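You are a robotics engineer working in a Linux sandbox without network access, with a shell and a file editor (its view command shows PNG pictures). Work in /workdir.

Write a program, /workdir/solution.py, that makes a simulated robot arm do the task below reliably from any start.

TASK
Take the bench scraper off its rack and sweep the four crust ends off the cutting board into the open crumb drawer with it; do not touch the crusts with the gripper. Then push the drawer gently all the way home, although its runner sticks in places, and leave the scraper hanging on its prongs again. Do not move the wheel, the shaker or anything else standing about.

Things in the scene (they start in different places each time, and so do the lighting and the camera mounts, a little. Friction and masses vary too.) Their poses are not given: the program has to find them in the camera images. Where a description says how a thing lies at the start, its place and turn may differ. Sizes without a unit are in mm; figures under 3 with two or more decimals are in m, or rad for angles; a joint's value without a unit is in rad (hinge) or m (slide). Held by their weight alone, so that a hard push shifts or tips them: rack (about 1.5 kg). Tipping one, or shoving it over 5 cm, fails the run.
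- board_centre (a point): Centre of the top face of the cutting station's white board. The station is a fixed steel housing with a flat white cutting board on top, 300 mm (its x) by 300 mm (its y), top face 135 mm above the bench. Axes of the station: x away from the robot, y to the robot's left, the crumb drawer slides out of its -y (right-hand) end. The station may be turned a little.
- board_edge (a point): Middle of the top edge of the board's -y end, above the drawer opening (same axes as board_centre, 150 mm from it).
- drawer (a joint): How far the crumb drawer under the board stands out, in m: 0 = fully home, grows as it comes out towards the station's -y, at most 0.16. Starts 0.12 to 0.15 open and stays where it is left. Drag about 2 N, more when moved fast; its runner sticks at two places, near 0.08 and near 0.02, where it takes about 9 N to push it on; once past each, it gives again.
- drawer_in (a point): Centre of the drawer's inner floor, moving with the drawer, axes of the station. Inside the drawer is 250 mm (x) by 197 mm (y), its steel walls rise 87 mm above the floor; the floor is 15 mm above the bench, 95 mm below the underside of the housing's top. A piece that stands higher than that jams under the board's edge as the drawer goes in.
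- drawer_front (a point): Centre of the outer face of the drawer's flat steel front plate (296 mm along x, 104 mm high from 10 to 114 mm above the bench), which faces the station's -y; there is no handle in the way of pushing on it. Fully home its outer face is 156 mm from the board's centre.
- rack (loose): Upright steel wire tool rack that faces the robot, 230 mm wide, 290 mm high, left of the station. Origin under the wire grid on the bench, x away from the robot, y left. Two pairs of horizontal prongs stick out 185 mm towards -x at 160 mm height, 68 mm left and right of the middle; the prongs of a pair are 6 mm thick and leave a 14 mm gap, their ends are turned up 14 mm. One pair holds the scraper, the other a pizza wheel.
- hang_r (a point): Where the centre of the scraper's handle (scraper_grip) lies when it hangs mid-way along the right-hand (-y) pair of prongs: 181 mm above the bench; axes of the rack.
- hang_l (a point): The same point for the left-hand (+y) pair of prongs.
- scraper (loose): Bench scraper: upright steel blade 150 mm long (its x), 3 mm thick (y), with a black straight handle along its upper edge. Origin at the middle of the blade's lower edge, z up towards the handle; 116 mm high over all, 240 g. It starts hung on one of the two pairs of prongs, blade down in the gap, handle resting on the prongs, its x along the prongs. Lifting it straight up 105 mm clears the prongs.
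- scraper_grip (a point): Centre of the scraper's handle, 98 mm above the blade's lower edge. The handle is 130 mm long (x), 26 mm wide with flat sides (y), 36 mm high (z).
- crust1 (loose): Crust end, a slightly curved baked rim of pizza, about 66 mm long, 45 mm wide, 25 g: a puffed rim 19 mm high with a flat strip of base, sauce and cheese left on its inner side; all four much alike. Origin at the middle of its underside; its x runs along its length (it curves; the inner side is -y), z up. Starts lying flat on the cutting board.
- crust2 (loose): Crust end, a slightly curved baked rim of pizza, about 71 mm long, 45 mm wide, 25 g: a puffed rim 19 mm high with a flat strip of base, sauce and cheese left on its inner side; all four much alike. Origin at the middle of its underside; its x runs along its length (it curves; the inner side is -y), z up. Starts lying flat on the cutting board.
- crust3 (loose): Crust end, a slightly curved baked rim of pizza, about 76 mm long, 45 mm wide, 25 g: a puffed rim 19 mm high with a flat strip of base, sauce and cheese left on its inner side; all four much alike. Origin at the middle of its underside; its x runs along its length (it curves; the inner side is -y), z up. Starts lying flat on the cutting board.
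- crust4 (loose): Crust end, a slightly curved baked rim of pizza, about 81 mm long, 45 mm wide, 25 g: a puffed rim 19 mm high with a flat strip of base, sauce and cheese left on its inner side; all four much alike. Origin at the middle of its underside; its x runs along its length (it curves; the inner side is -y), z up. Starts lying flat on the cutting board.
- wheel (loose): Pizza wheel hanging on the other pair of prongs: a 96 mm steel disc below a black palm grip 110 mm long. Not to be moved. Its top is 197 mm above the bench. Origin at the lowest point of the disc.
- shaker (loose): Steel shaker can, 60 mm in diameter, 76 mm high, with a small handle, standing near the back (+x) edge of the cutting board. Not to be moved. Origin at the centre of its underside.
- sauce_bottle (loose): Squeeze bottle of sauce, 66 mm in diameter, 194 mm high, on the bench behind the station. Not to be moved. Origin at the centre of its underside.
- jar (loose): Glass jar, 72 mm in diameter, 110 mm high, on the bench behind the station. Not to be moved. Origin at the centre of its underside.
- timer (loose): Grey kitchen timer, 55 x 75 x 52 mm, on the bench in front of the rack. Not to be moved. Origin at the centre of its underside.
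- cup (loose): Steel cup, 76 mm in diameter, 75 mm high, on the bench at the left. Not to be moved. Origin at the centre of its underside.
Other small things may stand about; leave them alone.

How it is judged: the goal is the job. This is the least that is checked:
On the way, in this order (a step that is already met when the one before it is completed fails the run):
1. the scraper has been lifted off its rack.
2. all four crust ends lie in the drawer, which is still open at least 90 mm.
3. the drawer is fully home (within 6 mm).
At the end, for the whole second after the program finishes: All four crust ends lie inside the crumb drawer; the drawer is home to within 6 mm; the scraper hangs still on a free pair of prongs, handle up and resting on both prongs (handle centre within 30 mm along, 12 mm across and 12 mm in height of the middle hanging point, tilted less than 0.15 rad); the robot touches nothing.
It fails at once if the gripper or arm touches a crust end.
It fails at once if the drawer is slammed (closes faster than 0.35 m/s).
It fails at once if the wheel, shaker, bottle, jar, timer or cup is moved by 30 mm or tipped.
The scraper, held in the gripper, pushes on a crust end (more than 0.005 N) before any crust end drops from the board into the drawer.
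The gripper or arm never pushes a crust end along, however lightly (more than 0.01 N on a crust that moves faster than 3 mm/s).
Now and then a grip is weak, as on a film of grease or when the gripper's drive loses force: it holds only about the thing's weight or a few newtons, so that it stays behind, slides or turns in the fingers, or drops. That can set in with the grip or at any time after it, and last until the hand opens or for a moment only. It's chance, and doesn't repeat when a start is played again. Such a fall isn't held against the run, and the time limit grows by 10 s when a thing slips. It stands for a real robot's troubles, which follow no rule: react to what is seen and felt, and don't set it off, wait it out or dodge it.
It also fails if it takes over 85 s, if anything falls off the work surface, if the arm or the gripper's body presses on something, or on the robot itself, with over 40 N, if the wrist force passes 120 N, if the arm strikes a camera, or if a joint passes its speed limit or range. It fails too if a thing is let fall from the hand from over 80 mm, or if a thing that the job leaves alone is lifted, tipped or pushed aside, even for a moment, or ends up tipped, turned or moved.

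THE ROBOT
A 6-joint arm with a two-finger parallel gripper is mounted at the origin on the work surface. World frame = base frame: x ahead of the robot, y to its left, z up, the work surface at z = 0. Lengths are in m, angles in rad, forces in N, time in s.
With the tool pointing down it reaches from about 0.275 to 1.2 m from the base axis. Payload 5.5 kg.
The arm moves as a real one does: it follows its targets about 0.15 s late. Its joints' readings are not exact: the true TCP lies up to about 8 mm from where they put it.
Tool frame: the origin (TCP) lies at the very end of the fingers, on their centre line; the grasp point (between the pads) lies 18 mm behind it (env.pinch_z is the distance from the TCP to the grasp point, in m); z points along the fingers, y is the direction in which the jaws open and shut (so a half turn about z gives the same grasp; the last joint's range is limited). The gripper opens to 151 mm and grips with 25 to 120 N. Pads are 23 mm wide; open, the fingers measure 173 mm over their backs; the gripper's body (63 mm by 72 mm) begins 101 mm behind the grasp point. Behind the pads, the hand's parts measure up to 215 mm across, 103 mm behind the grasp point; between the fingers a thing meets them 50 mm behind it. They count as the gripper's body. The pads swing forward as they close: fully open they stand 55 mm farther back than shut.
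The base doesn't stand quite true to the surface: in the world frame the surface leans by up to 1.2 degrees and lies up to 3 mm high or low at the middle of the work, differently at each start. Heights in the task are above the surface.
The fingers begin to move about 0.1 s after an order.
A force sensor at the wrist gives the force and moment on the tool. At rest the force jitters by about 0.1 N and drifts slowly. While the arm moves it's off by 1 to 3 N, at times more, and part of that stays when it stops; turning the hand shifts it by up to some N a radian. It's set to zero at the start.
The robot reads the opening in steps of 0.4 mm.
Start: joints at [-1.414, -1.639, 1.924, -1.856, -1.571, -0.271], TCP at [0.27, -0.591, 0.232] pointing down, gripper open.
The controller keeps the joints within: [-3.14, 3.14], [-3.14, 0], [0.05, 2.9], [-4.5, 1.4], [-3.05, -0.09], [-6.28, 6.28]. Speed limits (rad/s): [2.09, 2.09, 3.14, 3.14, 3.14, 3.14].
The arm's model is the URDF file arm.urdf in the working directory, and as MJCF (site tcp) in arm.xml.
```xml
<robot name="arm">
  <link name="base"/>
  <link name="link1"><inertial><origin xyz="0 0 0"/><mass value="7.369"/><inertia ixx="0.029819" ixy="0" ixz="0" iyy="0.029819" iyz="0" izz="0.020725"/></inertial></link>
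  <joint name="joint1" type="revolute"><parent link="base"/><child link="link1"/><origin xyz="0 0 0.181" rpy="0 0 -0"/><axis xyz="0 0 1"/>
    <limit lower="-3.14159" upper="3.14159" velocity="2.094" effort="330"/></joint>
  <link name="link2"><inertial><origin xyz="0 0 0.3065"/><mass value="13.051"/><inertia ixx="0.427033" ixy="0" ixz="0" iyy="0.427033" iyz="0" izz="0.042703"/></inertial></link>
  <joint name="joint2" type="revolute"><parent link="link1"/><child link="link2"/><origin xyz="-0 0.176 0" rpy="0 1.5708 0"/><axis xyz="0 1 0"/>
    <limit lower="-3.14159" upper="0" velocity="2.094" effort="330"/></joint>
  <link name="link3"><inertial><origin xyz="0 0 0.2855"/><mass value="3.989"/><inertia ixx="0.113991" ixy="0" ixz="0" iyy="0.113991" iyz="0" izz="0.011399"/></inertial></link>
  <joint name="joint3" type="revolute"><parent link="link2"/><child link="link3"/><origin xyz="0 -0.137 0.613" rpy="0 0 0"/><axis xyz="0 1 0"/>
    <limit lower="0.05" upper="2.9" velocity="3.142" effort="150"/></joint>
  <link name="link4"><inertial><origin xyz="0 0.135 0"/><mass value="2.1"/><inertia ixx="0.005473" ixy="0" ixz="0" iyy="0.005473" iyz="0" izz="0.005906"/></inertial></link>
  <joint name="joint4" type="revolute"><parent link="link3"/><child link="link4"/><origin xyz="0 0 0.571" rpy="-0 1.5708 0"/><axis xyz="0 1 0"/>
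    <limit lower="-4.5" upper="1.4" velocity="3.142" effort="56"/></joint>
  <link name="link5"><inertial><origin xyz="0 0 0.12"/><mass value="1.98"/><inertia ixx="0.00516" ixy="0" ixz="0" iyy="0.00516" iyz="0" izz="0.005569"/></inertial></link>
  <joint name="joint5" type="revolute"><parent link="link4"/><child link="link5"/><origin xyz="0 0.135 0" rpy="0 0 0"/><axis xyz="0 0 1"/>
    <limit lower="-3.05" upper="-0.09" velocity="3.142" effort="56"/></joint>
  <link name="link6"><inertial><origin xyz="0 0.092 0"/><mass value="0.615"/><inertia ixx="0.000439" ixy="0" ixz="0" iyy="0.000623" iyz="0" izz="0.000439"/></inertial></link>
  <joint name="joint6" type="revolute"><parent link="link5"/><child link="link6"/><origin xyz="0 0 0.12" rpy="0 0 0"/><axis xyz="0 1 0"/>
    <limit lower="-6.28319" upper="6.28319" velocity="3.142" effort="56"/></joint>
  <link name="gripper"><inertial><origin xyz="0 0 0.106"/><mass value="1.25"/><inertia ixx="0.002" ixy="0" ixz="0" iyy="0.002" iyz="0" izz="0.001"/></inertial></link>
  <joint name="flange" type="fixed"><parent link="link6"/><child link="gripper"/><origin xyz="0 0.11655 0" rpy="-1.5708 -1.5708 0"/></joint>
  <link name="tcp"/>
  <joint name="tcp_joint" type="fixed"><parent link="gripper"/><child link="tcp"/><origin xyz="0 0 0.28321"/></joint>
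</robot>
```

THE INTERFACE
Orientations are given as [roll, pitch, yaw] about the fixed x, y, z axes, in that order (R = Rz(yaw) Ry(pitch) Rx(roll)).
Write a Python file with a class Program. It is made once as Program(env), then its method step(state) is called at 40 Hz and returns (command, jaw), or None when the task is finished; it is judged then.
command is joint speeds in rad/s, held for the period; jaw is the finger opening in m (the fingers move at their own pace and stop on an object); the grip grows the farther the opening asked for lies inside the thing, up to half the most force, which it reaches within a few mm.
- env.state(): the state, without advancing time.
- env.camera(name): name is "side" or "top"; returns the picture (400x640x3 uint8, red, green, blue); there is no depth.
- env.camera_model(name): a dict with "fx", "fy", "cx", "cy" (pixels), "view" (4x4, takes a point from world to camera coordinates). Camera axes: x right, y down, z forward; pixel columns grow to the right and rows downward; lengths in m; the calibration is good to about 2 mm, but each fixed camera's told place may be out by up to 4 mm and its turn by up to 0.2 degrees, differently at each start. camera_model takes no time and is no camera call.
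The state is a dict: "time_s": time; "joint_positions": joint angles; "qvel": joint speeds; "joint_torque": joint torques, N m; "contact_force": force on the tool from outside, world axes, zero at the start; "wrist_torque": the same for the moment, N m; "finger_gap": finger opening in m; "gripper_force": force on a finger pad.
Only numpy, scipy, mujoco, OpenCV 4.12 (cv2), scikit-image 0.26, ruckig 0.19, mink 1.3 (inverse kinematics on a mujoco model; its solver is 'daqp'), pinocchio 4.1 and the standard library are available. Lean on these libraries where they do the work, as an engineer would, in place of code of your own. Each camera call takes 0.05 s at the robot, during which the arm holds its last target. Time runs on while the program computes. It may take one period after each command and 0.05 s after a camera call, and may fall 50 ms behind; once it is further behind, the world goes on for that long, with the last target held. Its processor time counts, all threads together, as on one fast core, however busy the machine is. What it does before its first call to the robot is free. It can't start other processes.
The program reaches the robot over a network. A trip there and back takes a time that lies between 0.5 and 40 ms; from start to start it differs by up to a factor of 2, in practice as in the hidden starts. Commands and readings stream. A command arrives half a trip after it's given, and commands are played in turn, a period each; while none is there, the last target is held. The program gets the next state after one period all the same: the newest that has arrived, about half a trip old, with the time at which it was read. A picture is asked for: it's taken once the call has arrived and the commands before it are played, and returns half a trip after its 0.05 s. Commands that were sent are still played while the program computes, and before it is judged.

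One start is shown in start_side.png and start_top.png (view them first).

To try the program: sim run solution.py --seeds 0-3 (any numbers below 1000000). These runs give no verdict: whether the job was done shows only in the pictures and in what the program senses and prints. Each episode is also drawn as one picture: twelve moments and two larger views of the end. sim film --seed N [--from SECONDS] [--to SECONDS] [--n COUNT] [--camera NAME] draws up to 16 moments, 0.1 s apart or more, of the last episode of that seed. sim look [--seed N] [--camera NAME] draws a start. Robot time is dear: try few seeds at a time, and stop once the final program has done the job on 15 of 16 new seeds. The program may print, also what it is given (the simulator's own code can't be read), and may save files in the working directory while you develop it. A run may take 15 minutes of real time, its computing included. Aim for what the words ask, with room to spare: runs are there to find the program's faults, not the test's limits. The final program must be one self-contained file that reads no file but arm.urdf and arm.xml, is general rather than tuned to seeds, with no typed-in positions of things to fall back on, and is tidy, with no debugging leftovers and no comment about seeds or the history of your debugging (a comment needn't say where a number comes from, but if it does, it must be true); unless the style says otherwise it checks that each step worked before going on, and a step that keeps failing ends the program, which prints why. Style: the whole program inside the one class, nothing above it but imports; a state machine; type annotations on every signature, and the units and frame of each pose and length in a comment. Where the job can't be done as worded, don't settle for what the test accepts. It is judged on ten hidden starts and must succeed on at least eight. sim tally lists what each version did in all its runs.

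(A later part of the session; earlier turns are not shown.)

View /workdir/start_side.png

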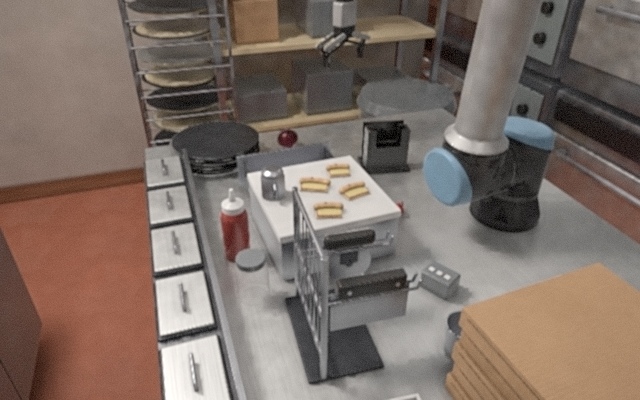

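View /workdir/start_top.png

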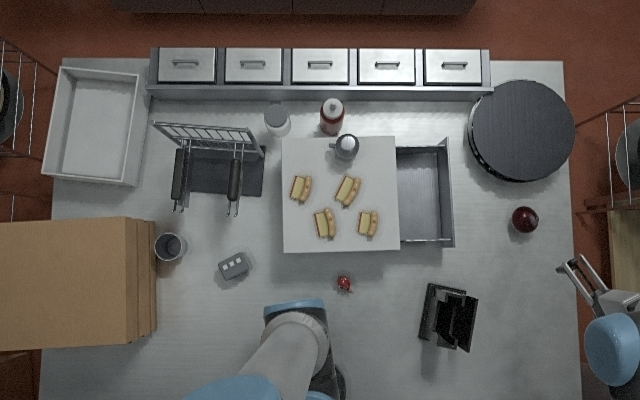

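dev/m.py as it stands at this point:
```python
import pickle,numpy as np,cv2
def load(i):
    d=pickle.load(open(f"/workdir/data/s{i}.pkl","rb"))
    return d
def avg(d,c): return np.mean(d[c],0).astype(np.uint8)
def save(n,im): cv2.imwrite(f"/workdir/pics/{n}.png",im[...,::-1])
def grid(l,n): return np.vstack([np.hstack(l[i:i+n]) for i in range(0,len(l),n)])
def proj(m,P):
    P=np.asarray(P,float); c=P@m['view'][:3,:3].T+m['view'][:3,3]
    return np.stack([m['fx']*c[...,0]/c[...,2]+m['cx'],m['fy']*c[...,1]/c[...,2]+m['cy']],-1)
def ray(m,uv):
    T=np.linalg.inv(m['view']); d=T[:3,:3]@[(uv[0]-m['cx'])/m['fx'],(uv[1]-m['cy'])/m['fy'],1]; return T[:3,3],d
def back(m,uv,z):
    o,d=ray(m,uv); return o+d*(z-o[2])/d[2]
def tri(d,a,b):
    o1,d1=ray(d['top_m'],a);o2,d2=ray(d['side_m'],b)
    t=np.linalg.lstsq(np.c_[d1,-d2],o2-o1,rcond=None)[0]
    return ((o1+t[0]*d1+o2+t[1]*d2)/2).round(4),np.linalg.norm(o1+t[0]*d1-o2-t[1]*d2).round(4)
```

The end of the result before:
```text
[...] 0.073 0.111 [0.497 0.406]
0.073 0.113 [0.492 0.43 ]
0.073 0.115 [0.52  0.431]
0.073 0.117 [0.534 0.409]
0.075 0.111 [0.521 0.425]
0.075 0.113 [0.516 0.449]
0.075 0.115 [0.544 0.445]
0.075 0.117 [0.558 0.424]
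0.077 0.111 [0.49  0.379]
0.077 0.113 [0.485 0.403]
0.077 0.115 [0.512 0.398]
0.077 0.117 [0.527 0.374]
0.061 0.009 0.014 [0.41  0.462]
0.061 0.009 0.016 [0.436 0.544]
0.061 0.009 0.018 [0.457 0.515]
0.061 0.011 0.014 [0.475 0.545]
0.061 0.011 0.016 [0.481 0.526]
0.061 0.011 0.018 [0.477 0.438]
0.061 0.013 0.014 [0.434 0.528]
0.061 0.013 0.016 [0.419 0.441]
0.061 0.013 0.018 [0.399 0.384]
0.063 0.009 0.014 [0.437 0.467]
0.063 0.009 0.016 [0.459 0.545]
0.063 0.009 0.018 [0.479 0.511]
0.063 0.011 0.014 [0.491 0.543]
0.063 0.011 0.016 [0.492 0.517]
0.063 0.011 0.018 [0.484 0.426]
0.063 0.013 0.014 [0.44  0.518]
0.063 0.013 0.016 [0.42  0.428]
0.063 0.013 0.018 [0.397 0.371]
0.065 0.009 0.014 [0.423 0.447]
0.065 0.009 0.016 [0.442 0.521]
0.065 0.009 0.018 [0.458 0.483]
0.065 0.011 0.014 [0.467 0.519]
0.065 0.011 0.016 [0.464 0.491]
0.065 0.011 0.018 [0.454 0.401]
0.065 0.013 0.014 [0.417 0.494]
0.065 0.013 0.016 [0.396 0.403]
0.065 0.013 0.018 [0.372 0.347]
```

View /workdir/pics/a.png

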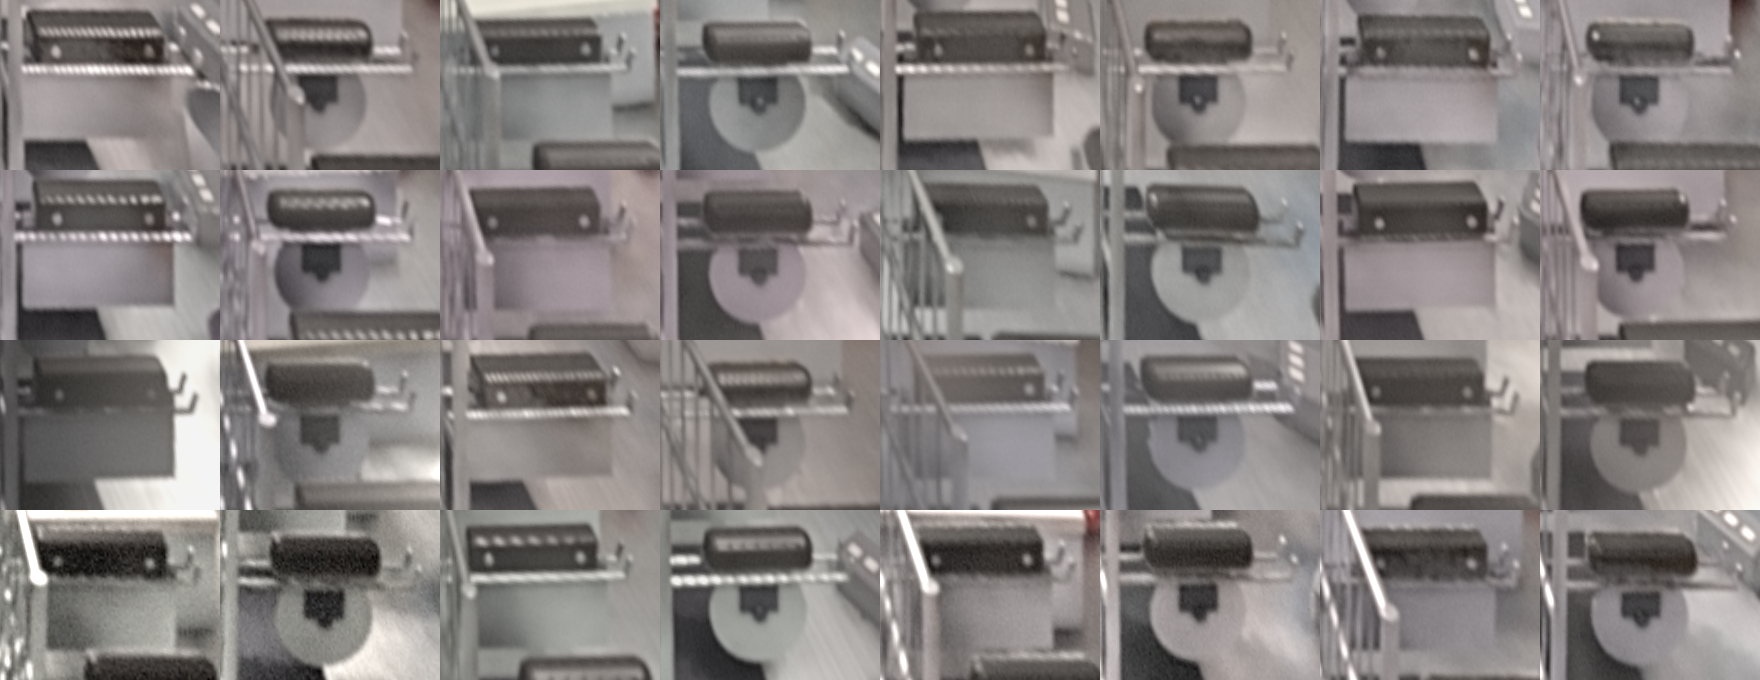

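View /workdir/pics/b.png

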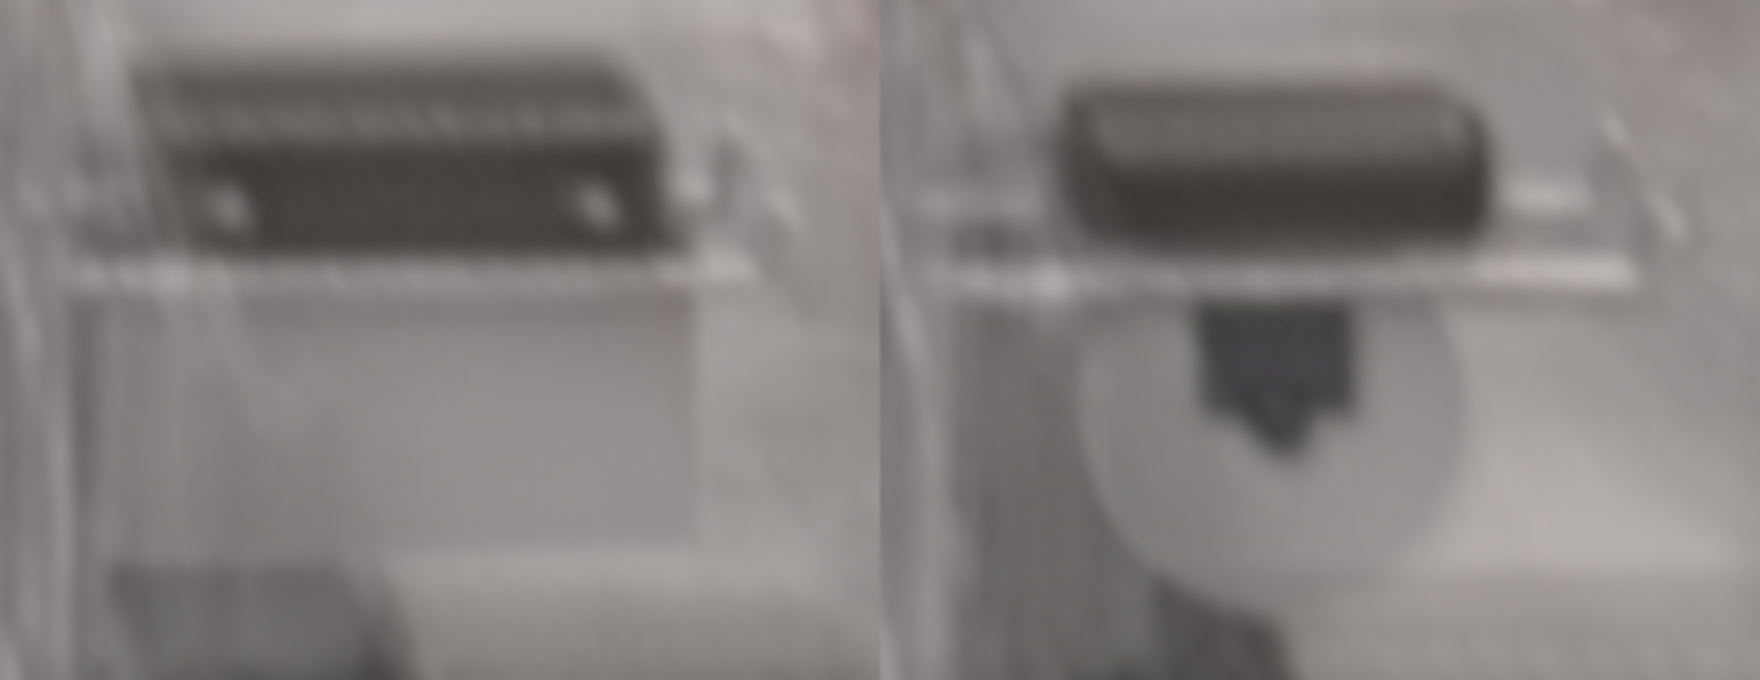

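```bash
cd /workdir; cat > dev/exp1.py <<'E'
import numpy as np, pickle, mujoco, mink, ruckig, cv2
from scipy.spatial.transform import Rotation as Rot
class Program:
    DT=.025
    def __init__(self, env):
        self.env=env
        self.model=mujoco.MjModel.from_xml_path("arm.xml")
        self.cfg=mink.Configuration(self.model); self.fk=mink.Configuration(self.model)
        self.task=mink.FrameTask("tcp","site",1.,1.)
        self.s=env.state(); self.cfg.update(self.s["joint_positions"])
        self.flip=Rot.from_matrix(np.diag([1.,-1,-1]))
        p=self.meas(); print(p)
        if abs(p[5])>np.pi/2: self.flip=Rot.from_matrix(np.diag([-1.,1,-1]))
        self.pose=self.meas(); self.jaw=.151; self.log=[]; self.tag=''; self.g=self.run(); self.im=[]
    def meas(self):
        self.fk.update(self.s["joint_positions"]); T=self.fk.get_transform_frame_to_world("tcp","site")
        return np.r_[T.translation(),(Rot.from_matrix(T.rotation().as_matrix())*self.flip.inv()).as_euler('xyz')]
    def step(self,s):
        self.s=s
        try: next(self.g)
        except StopIteration:
            pickle.dump((self.log,self.im),open("/workdir/data/exp1.pkl","wb")); return None
        R=(Rot.from_euler('xyz',self.pose[3:])*self.flip).as_matrix()
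        self.task.set_target(mink.SE3.from_rotation_and_translation(mink.SO3.from_matrix(R),self.pose[:3]))
        v=mink.solve_ik(self.cfg,[self.task],self.DT,"daqp",damping=1e-8); self.cfg.integrate_inplace(v,self.DT)
        self.log.append((self.tag,np.r_[s['time_s'],self.pose,self.meas(),s['contact_force'],s['wrist_torque'],s['finger_gap'],s['gripper_force'],self.jaw]))
        return v,self.jaw
    def move(self,goal,v,stop=None):
        i=ruckig.InputParameter(6); i.current_position=list(self.pose); i.target_position=list(goal)
        i.max_velocity=[v]*3+[1.2]*3; i.max_acceleration=[1.]*3+[3.]*3; i.max_jerk=[6.]*3+[20.]*3; i.synchronization=ruckig.Synchronization.Phase
        tr=ruckig.Trajectory(6); ruckig.Ruckig(6).calculate(i,tr)
        for t in np.arange(0,tr.duration,self.DT):
            if stop and stop(): return False
            self.pose=np.array(tr.at_time(t+self.DT)[0]); yield
        return True
    def wait(self,t):
        for _ in range(round(t/self.DT)): yield
    def snap(self): self.im.append((self.meas(),self.env.camera('top'),self.env.camera('side')))
    def run(self):
        yaw=.06; c,s=np.cos(yaw),np.sin(yaw); ey=np.array([-s,c,0,0,0,0]); ez=np.eye(6)[2]
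        h=np.array([.572,.358,.188,0,0,yaw]); F=lambda:self.s['contact_force']
        self.jaw=0.; self.tag='go'
        yield from self.move(self.pose+np.array([.05,.1,.08,0,0,0]),.4)
        yield from self.move(h+.1*ez,.5)
        yield from self.move(h+.035*ez,.2)
        yield from self.wait(.4); self.snap(); self.tag='touch'; f0=F().copy()
        yield from self.move(h-.005*ez,.015,lambda:F()[2]-f0[2]>2.5)
        top=self.meas(); print('top',top)
        yield from self.wait(.3)
        self.tag='open'
        yield from self.move(top+.005*ez,.1); self.jaw=.06
        yield from self.wait(1.)
        h[2]=top[2]-.03
        yield from self.move(h,.1); yield from self.wait(.4); self.tag='close'; self.jaw=.0
        yield from self.wait(1.); self.snap(); self.tag='lift'
        yield from self.move(h+.03*ez,.1); yield from self.wait(.4)
        for sg in (1,-1):
            self.tag='side'; f0=F().copy()
            yield from self.move(h+.03*ez+sg*.014*ey,.012,lambda:abs((F()-f0)@ey[:3])>1.5)
            print(sg,(self.meas()-h)@ey)
            yield from self.move(h+.03*ez,.05); yield from self.wait(.4)
        self.tag='up'
        yield from self.move(h+.14*ez,.2); yield from self.wait(.4); self.snap()
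        b=np.array([.54,-.117,0,0,0,-.096]); bx=np.array([np.cos(b[5]),np.sin(b[5]),0,0,0,0]); by=np.array([-bx[1],bx[0],0,0,0,0])
        zb=h[2]-.083+.135
        P=lambda x,y,z:b+x*bx+y*by+(zb+z)*ez
        yield from self.move(P(-.115,.10,.09),.3); zs=[]
        for y in(-.132,.10):
            self.tag='hop'
            yield from self.move(P(-.115,y,.04),.3); yield from self.move(P(-.115,y,.012),.2); yield from self.wait(.4); self.snap()
            self.tag='probe'; f0=F().copy()
            yield from self.move(P(-.115,y,-.02),.015,lambda:F()[2]-f0[2]>2.5)
            zs.append(self.meas()[2]-zb); print(zs)
            yield from self.wait(.3)
            if y<0: yield from self.move(P(-.115,y,.04),.2)
        yield from self.move(P(-.115,.10,zs[1]+.001),.1); yield from self.wait(.4); self.tag='sweep'
        yield from self.move(P(-.105,-.165,zs[0]+.001),.08); yield from self.wait(.4);self.snap(); self.tag='back'
        yield from self.move(P(-.105,-.165,.09),.3)
        yield from self.move(h+.14*ez,.3); yield from self.wait(.4); self.snap(); self.tag='hang'; f0=F().copy()
        yield from self.move(h,.05,lambda:F()[2]-f0[2]>6); yield from self.wait(.3); self.jaw=.06;yield from self.wait(.6)
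        yield from self.move(h+.14*ez,.3); yield from self.wait(.4); self.snap()
E
sim run dev/exp1.py --seeds 0; python -c "import matplotlib; print('mpl')"
```

```text
seed 0: ran (39.98 s)
  peaks (forces smoothed over 0.04 s; joint_speed as a share of its limit): {'wrist_N': 24.65, 'joint_speed': 0.58}
  printed:
    [ 2.69660166e-01 -5.91438505e-01  2.32008036e-01 -5.25816018e-06
      8.07245425e-06 -1.14299275e+00]
    top [ 5.72012859e-01  3.58015721e-01  2.09825222e-01  2.93239972e-05
     -2.62849842e-05  5.99990427e-02]
    1 0.003048098145754241
    -1 -0.00701010184897811
    [np.float64(-0.00622456518208192)]
    [np.float64(-0.00622456518208192), np.float64(-0.003633410550596905)]
seed 0 drawn, picture: /workdir/pics/film_17_0.png
1 run
Traceback (most recent call last):
  File "<string>", line 1, in <module>
    import matplotlib; print('mpl')
    ^^^^^^^^^^^^^^^^^
ModuleNotFoundError: No module named 'matplotlib'
```

View /workdir/pics/film_17_0.png

```bash
cd /workdir/dev; cat > plot.py <<'E'
import numpy as np,cv2
def plot(t,tags,rows,fn,W=1900,H=170):
    im=np.full((H*len(rows),W,3),255,np.uint8); X=lambda t_:(50+(t_-t[0])/(t[-1]-t[0])*(W-60))
    for r,(name,Y,lim) in enumerate(rows):
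        Y=np.atleast_2d(Y.T).T; lo,hi=lim or (Y.min(),Y.max()+1e-9); f=lambda y:r*H+H-8-(np.clip(y,lo,hi)-lo)/(hi-lo)*(H-16)
        for g in np.linspace(lo,hi,5): cv2.line(im,(50,int(f(g))),(W,int(f(g))),(225,)*3); cv2.putText(im,'%.3g'%g,(0,int(f(g))+4),0,.38,(0,0,0))
        for k in range(Y.shape[1]): cv2.polylines(im,[np.c_[X(t),f(Y[:,k])].astype(np.int32)],0,[(0,0,255),(0,160,0),(255,0,0)][k])
        cv2.putText(im,name,(60,r*H+30),0,.5,(0,0,0))
    for i in range(len(t)):
        if i==0 or tags[i]!=tags[i-1]:
            x=int(X(t[i])); cv2.line(im,(x,0),(x,len(im)),(180,)*3); cv2.putText(im,'%s %.1f'%(tags[i],t[i]),(x,12+(i%3)*12),0,.4,(0,0,0))
    cv2.imwrite(fn,im)
def show(log,fn='/workdir/pics/p.png',t0=0,t1=999):
    log=[l for l in log if t0<=l[1][0]<=t1]
    L=np.array([l[1] for l in log]); tags=[l[0] for l in log]
    plot(L[:,0],tags,[('pos',L[:,7:10],None),('err',(L[:,1:4]-L[:,7:10])*1e3,(-4,4)),('F',L[:,13:16],(-6,6)),('F',L[:,13:16],(-30,30)),('M',L[:,16:19],(-1,1)),('gap',L[:,[19,21]]*1e3,(0,60)),('gf',L[:,20],None)],fn)
E
python -c "
from plot import *;from m import *
log,im=pickle.load(open('../data/exp1.pkl','rb')); show(log)
save('a',grid([i[1] for i in im[:8]],3)[:0] if 0 else grid([i[1] for i in im[:8]]+[im[0][1]],3)); save('b',grid([i[2] for i in im[:8]]+[im[0][2]],3))
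for tag in ('touch','close','probe'):
  L=np.array([l[1] for l in log if l[0]==tag]); np.set_printoptions(suppress=True,linewidth=200,precision=4)
  print(tag); print(L[-20:,[0,3,9,13,14,15,16,17,18]] if tag!='close' else L[::2,[0,13,14,15,16,17,18,19,20]])
"
```

View /workdir/pics/p.png

View /workdir/pics/a.png

View /workdir/pics/b.png

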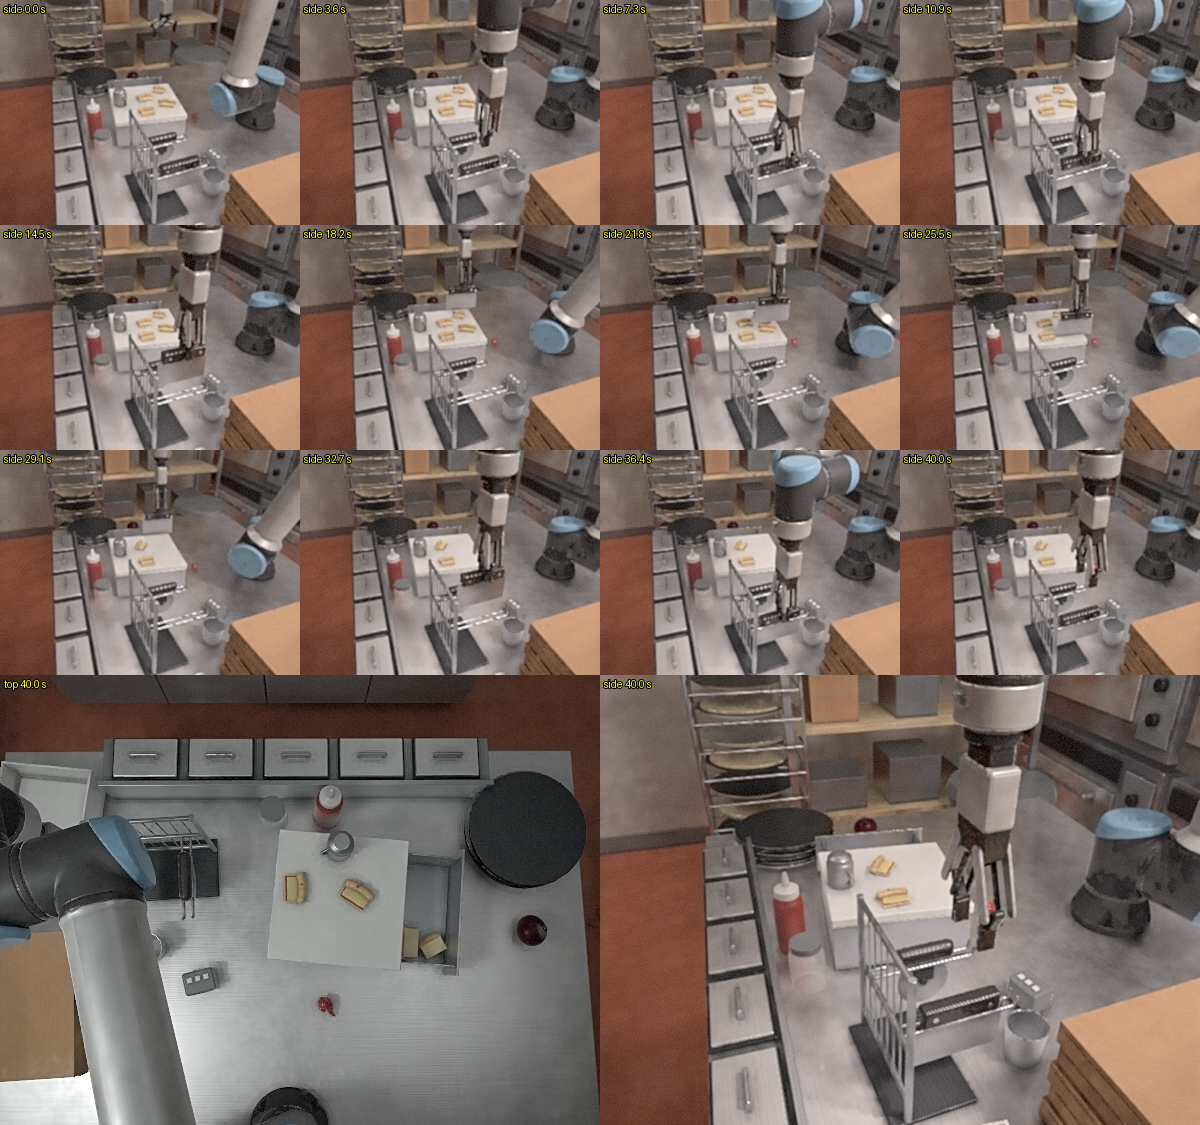

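```text
touch
[[  5.325    0.2102   0.2128  -5.6908  -2.3027  -0.5336  -0.0399   0.1727   0.0517]
 [  5.35     0.2099   0.2124  -5.6397  -2.1867   0.1968  -0.0361   0.1726   0.0516]
 [  5.375    0.2095   0.2121  -5.7983  -2.0945   0.0405  -0.0336   0.1819   0.0493]
 [  5.4      0.2091   0.2117  -5.9063  -2.0183  -0.4172  -0.0435   0.1762   0.0546]
 [  5.425    0.2087   0.2113  -5.8234  -2.3693  -0.1357  -0.0477   0.1776   0.0508]
 [  5.45     0.2084   0.2109  -5.82    -2.5261   0.1864  -0.0386   0.1748   0.0455]
 [  5.475    0.208    0.2106  -5.7905  -2.4339   0.0907  -0.0429   0.1811   0.0521]
 [  5.5      0.2076   0.2102  -5.9421  -2.6417  -0.1205  -0.041    0.1752   0.0527]
 [  5.525    0.2076   0.2098  -7.6771  -1.8306   8.8761   0.3699   0.9332   0.0497]
 [  5.55     0.2076   0.2097  -8.8978  -2.9327  11.8504  -0.2331   1.4064   0.0506]
 [  5.575    0.2076   0.2096  -9.5739  -3.2233  15.2006  -0.3288   1.6829   0.0569]
 [  5.6      0.2076   0.2096 -10.2539  -3.4678  17.7241  -0.4155   1.9044   0.0564]
 [  5.625    0.2076   0.2096 -10.5629  -3.4619  19.0304  -0.4746   2.0106   0.0536]
 [  5.65     0.2076   0.2096 -10.8349  -3.6736  20.0617  -0.5133   2.099    0.0491]
 [  5.675    0.2076   0.2095 -10.5083  -3.8075  20.6333  -0.5441   2.1449   0.0537]
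 [  5.7      0.2076   0.2095 -10.8933  -3.9096  20.867   -0.5597   2.1776   0.0527]
 [  5.725    0.2076   0.2095 -10.6807  -4.0955  21.0949  -0.5808   2.1909   0.0456]
 [  5.75     0.2076   0.2095 -10.7745  -4.037   21.1851  -0.5801   2.2137   0.0576]
 [  5.775    0.2076   0.2095 -10.8221  -4.0258  21.3937  -0.5875   2.2131   0.0481]
 [  5.8      0.2076   0.2095 -10.8788  -3.9285  21.2774  -0.5944   2.2161   0.0454]]
close
[[  8.2     -5.4656  -2.3137   0.0448  -0.0389   0.1684   0.0472   0.0598   0.    ]
 [  8.25    -5.5166  -2.3667   0.1966  -0.0403   0.1744   0.0416   0.0598   0.    ]
 [  8.3     -5.4454  -2.3144  -0.0048  -0.0445   0.169    0.0473   0.0598   0.    ]
 [  8.35    -5.551   -2.3781   0.1194  -0.0425   0.1619   0.0473   0.0549   0.    ]
 [  8.4     -5.5143  -2.4141  -0.0566  -0.0414   0.1663   0.0423   0.0469   0.    ]
 [  8.45    -5.5052  -2.2588   0.0911  -0.0439   0.1697   0.0447   0.0389   0.    ]
 [  8.5     -5.7845  -1.9227   0.9417  -0.2524   0.2081   0.0342   0.0309   0.8048]
 [  8.55   -10.0183  -3.7535  15.5706  -0.4271   1.8462   0.1061   0.024   55.103 ]
 [  8.6     -5.8493  -2.0688   4.3447   0.084    0.2503   0.0512   0.024   60.8487]
 [  8.65    -5.9051  -2.1567   4.5722   0.0783   0.3059   0.0507   0.024   60.8435]
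 [  8.7     -5.8771  -2.0637   4.6009   0.0787   0.2985   0.0559   0.024   60.8434]
 [  8.75    -5.9815  -2.0984   4.5348   0.0745   0.2927   0.0557   0.024   60.8435]
 [  8.8     -5.9152  -2.1197   4.634    0.0791   0.2952   0.0541   0.024   60.8441]
 [  8.85    -5.8877  -2.0634   4.5629   0.0789   0.2885   0.052    0.024   60.8433]
 [  8.9     -6.0112  -2.0846   4.5491   0.0731   0.2849   0.054    0.024   60.8431]
 [  8.95    -6.0246  -2.0108   4.648    0.0807   0.2866   0.0535   0.024   60.8444]
 [  9.      -5.9538  -2.0815   4.5771   0.0792   0.2979   0.0534   0.024   60.843 ]
 [  9.05    -5.9439  -2.1751   4.5364   0.0679   0.2966   0.0611   0.024   60.8428]
 [  9.1     -5.9557  -1.9849   4.6463   0.0798   0.298    0.0524   0.024   60.8425]
 [  9.15    -5.9353  -2.1341   4.6314   0.074    0.2933   0.0559   0.024   60.8431]]
probe
[[24.825   0.2291  0.228  -5.3176 -1.2744 10.9336  0.0988  0.3049  0.061 ]
 [24.85    0.2292  0.2281 -4.246  -1.8948  6.4964 -0.1383 -0.1068  0.0505]
 [24.875   0.2292  0.2282 -4.2843 -2.0974  3.0542 -0.343  -0.2346  0.0607]
 [24.9     0.2292  0.2283 -5.2758 -1.5942 -0.7137 -0.087   0.0907  0.0493]
 [24.925   0.2292  0.2283 -5.5822 -1.3951 -2.2711 -0.0038  0.198   0.0473]
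 [24.95    0.2292  0.2284 -5.4135 -1.466  -2.3225 -0.0129  0.2146  0.0402]
 [24.975   0.2292  0.2285 -5.3488 -1.7073 -2.1711 -0.0136  0.1905  0.0368]
 [25.      0.2292  0.2286 -5.3866 -1.7589 -2.1163 -0.0243  0.1762  0.0382]
 [25.025   0.2292  0.2287 -5.0469 -1.7825 -2.2557 -0.038   0.1682  0.0474]
 [25.05    0.2292  0.2288 -5.0764 -1.7567 -2.106  -0.0302  0.1633  0.0433]
 [25.075   0.2292  0.2289 -5.1433 -1.7374 -2.1914 -0.0326  0.1716  0.0462]
 [25.1     0.2292  0.2289 -5.3144 -1.7355 -2.2174 -0.0265  0.1768  0.039 ]
 [25.125   0.2292  0.2289 -5.1874 -1.7381 -2.241  -0.029   0.1651  0.0428]
 [25.15    0.2292  0.229  -5.1736 -1.717  -2.2882 -0.0307  0.1641  0.0389]
 [25.175   0.2292  0.229  -5.1973 -1.7279 -2.2679 -0.0288  0.1639  0.0408]
 [25.2     0.2292  0.229  -5.1457 -1.6495 -2.2309 -0.0313  0.167   0.0395]
 [25.225   0.2292  0.229  -5.1099 -1.6922 -2.2847 -0.0288  0.1665  0.0479]
 [25.25    0.2292  0.229  -5.1319 -1.7797 -2.3122 -0.0316  0.1661  0.0434]
 [25.275   0.2292  0.229  -5.2017 -1.645  -2.2031 -0.0343  0.1645  0.0456]
 [25.3     0.2292  0.229  -5.1631 -1.6972 -2.2829 -0.031   0.1739  0.0387]]
```

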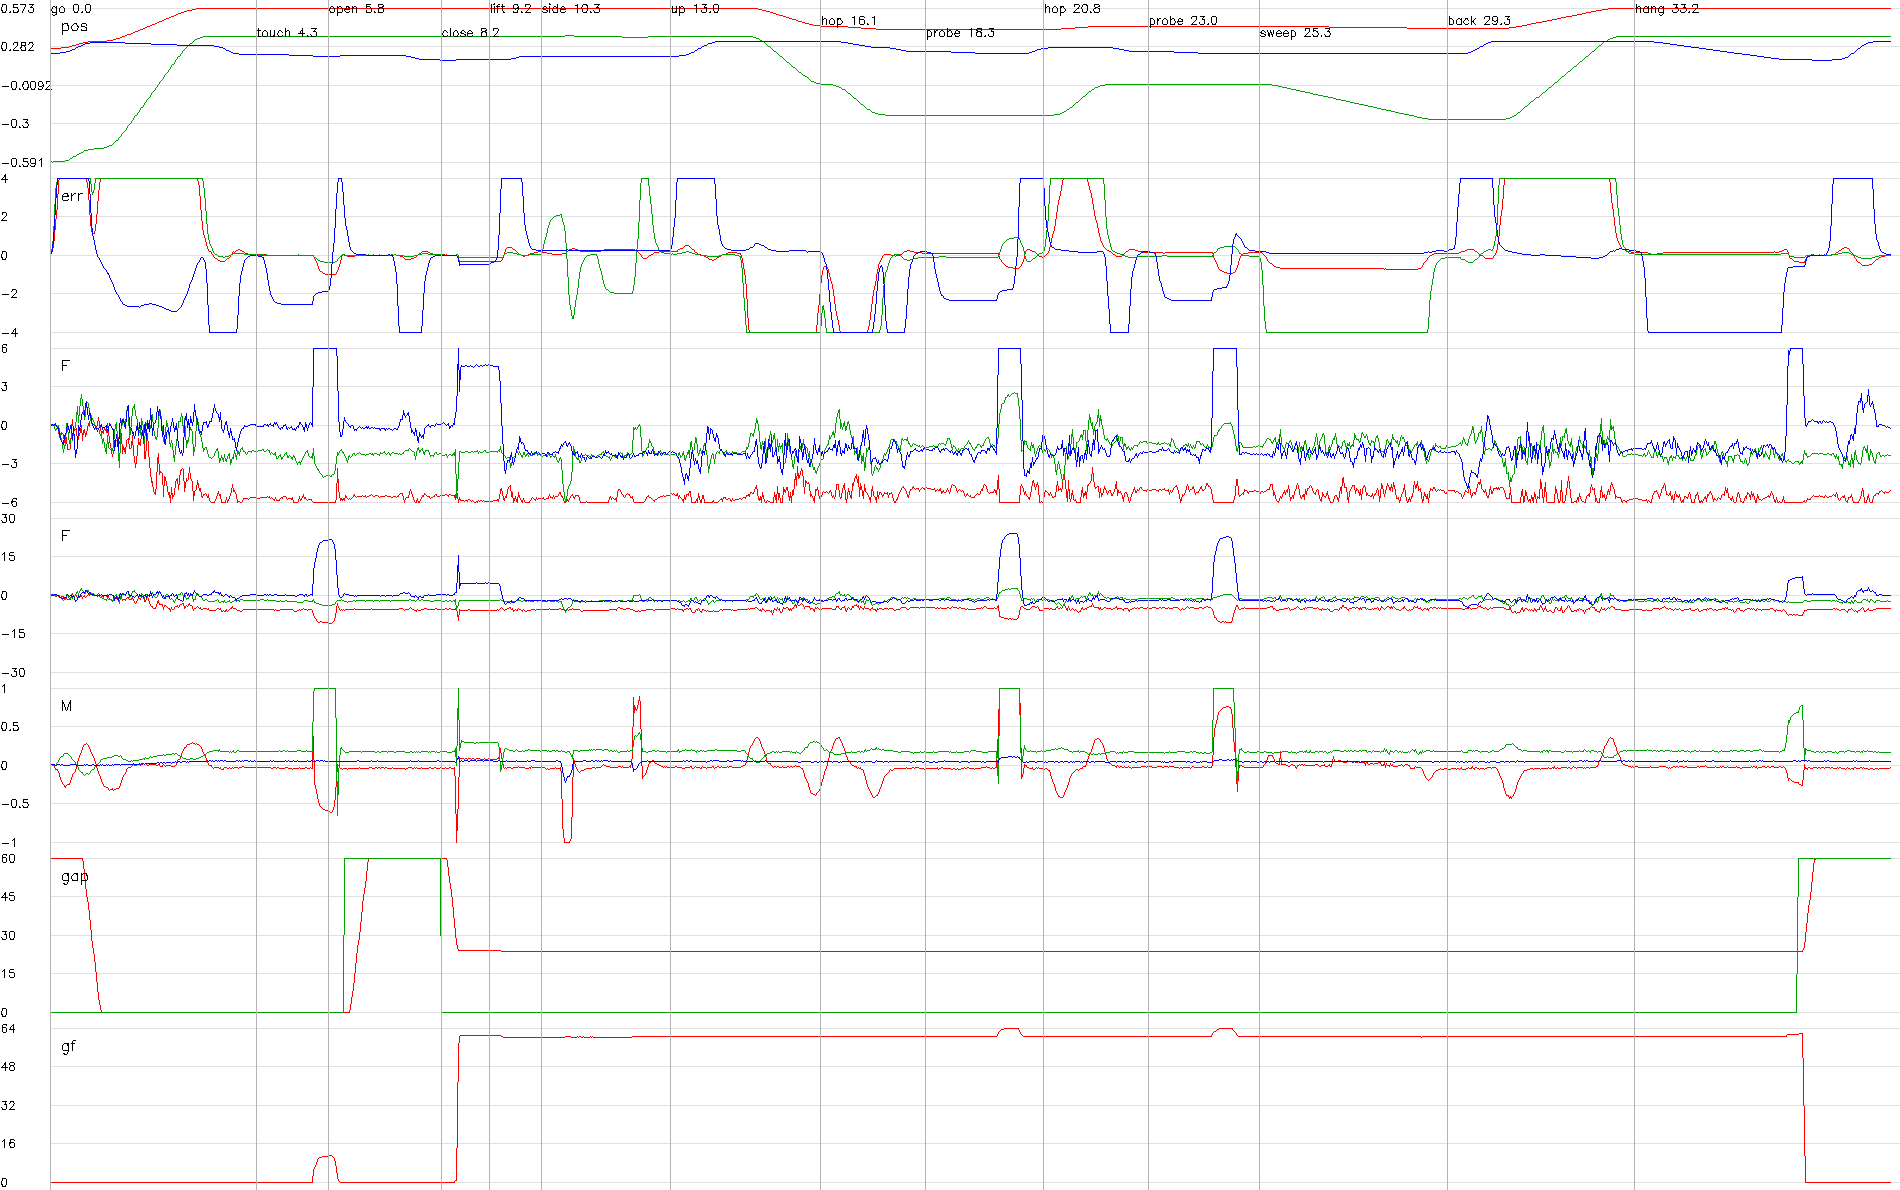

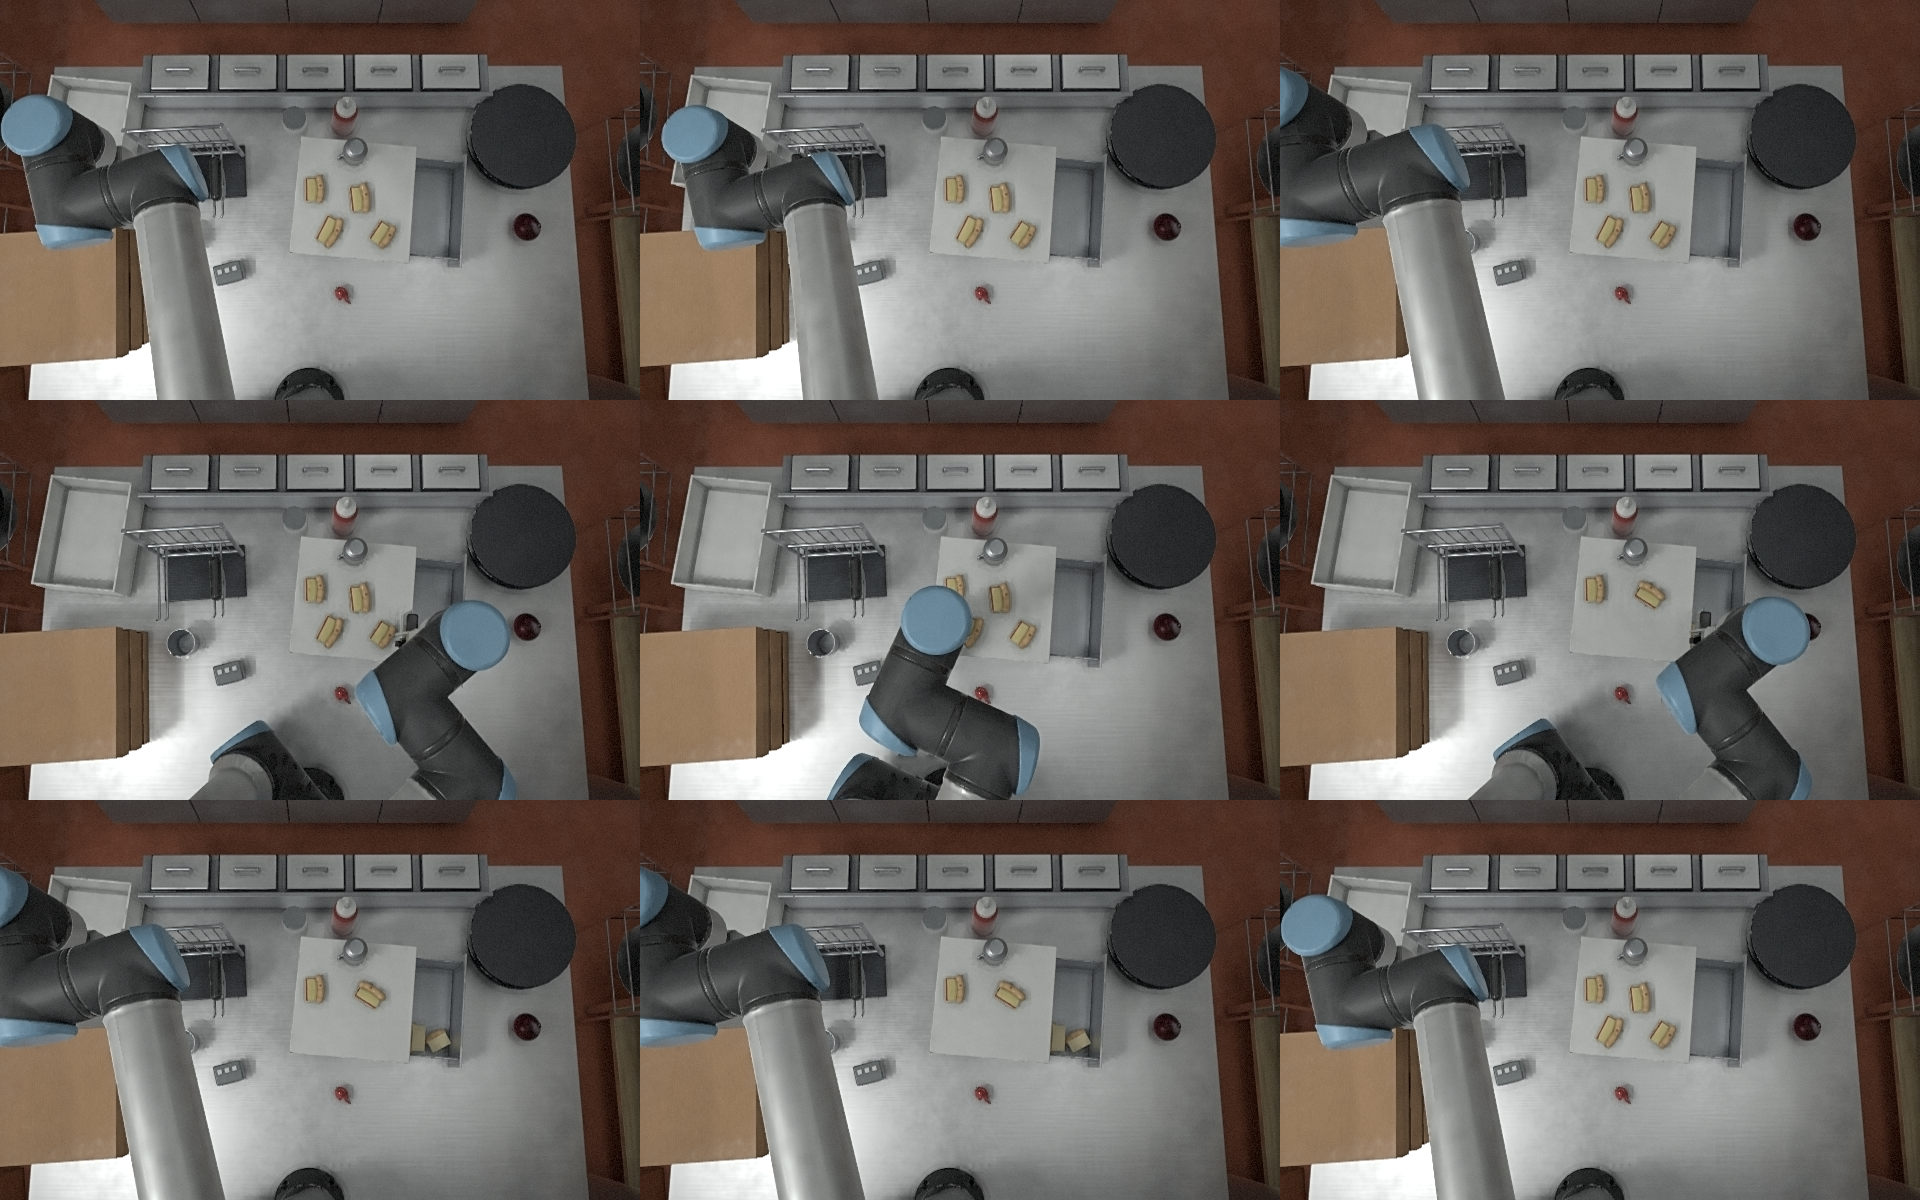

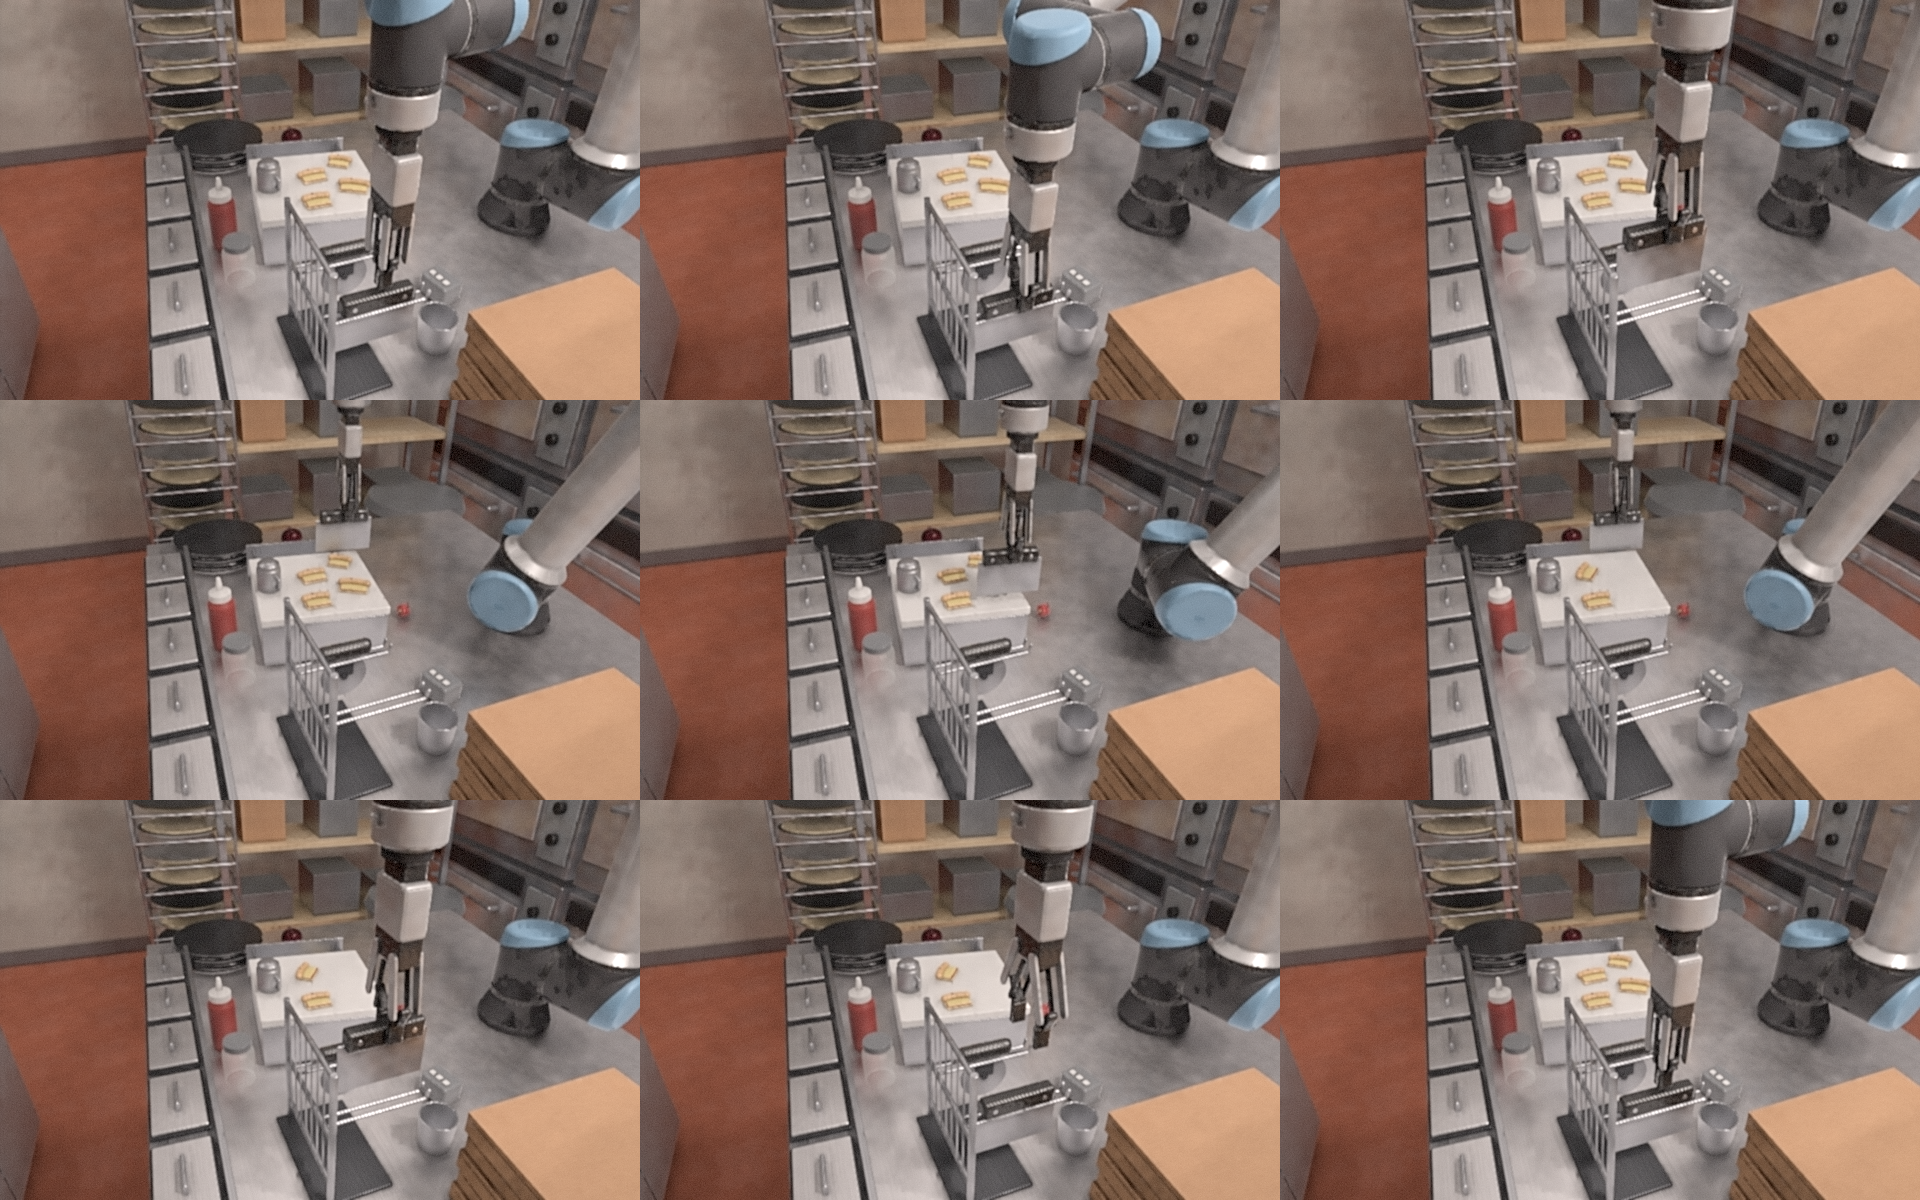

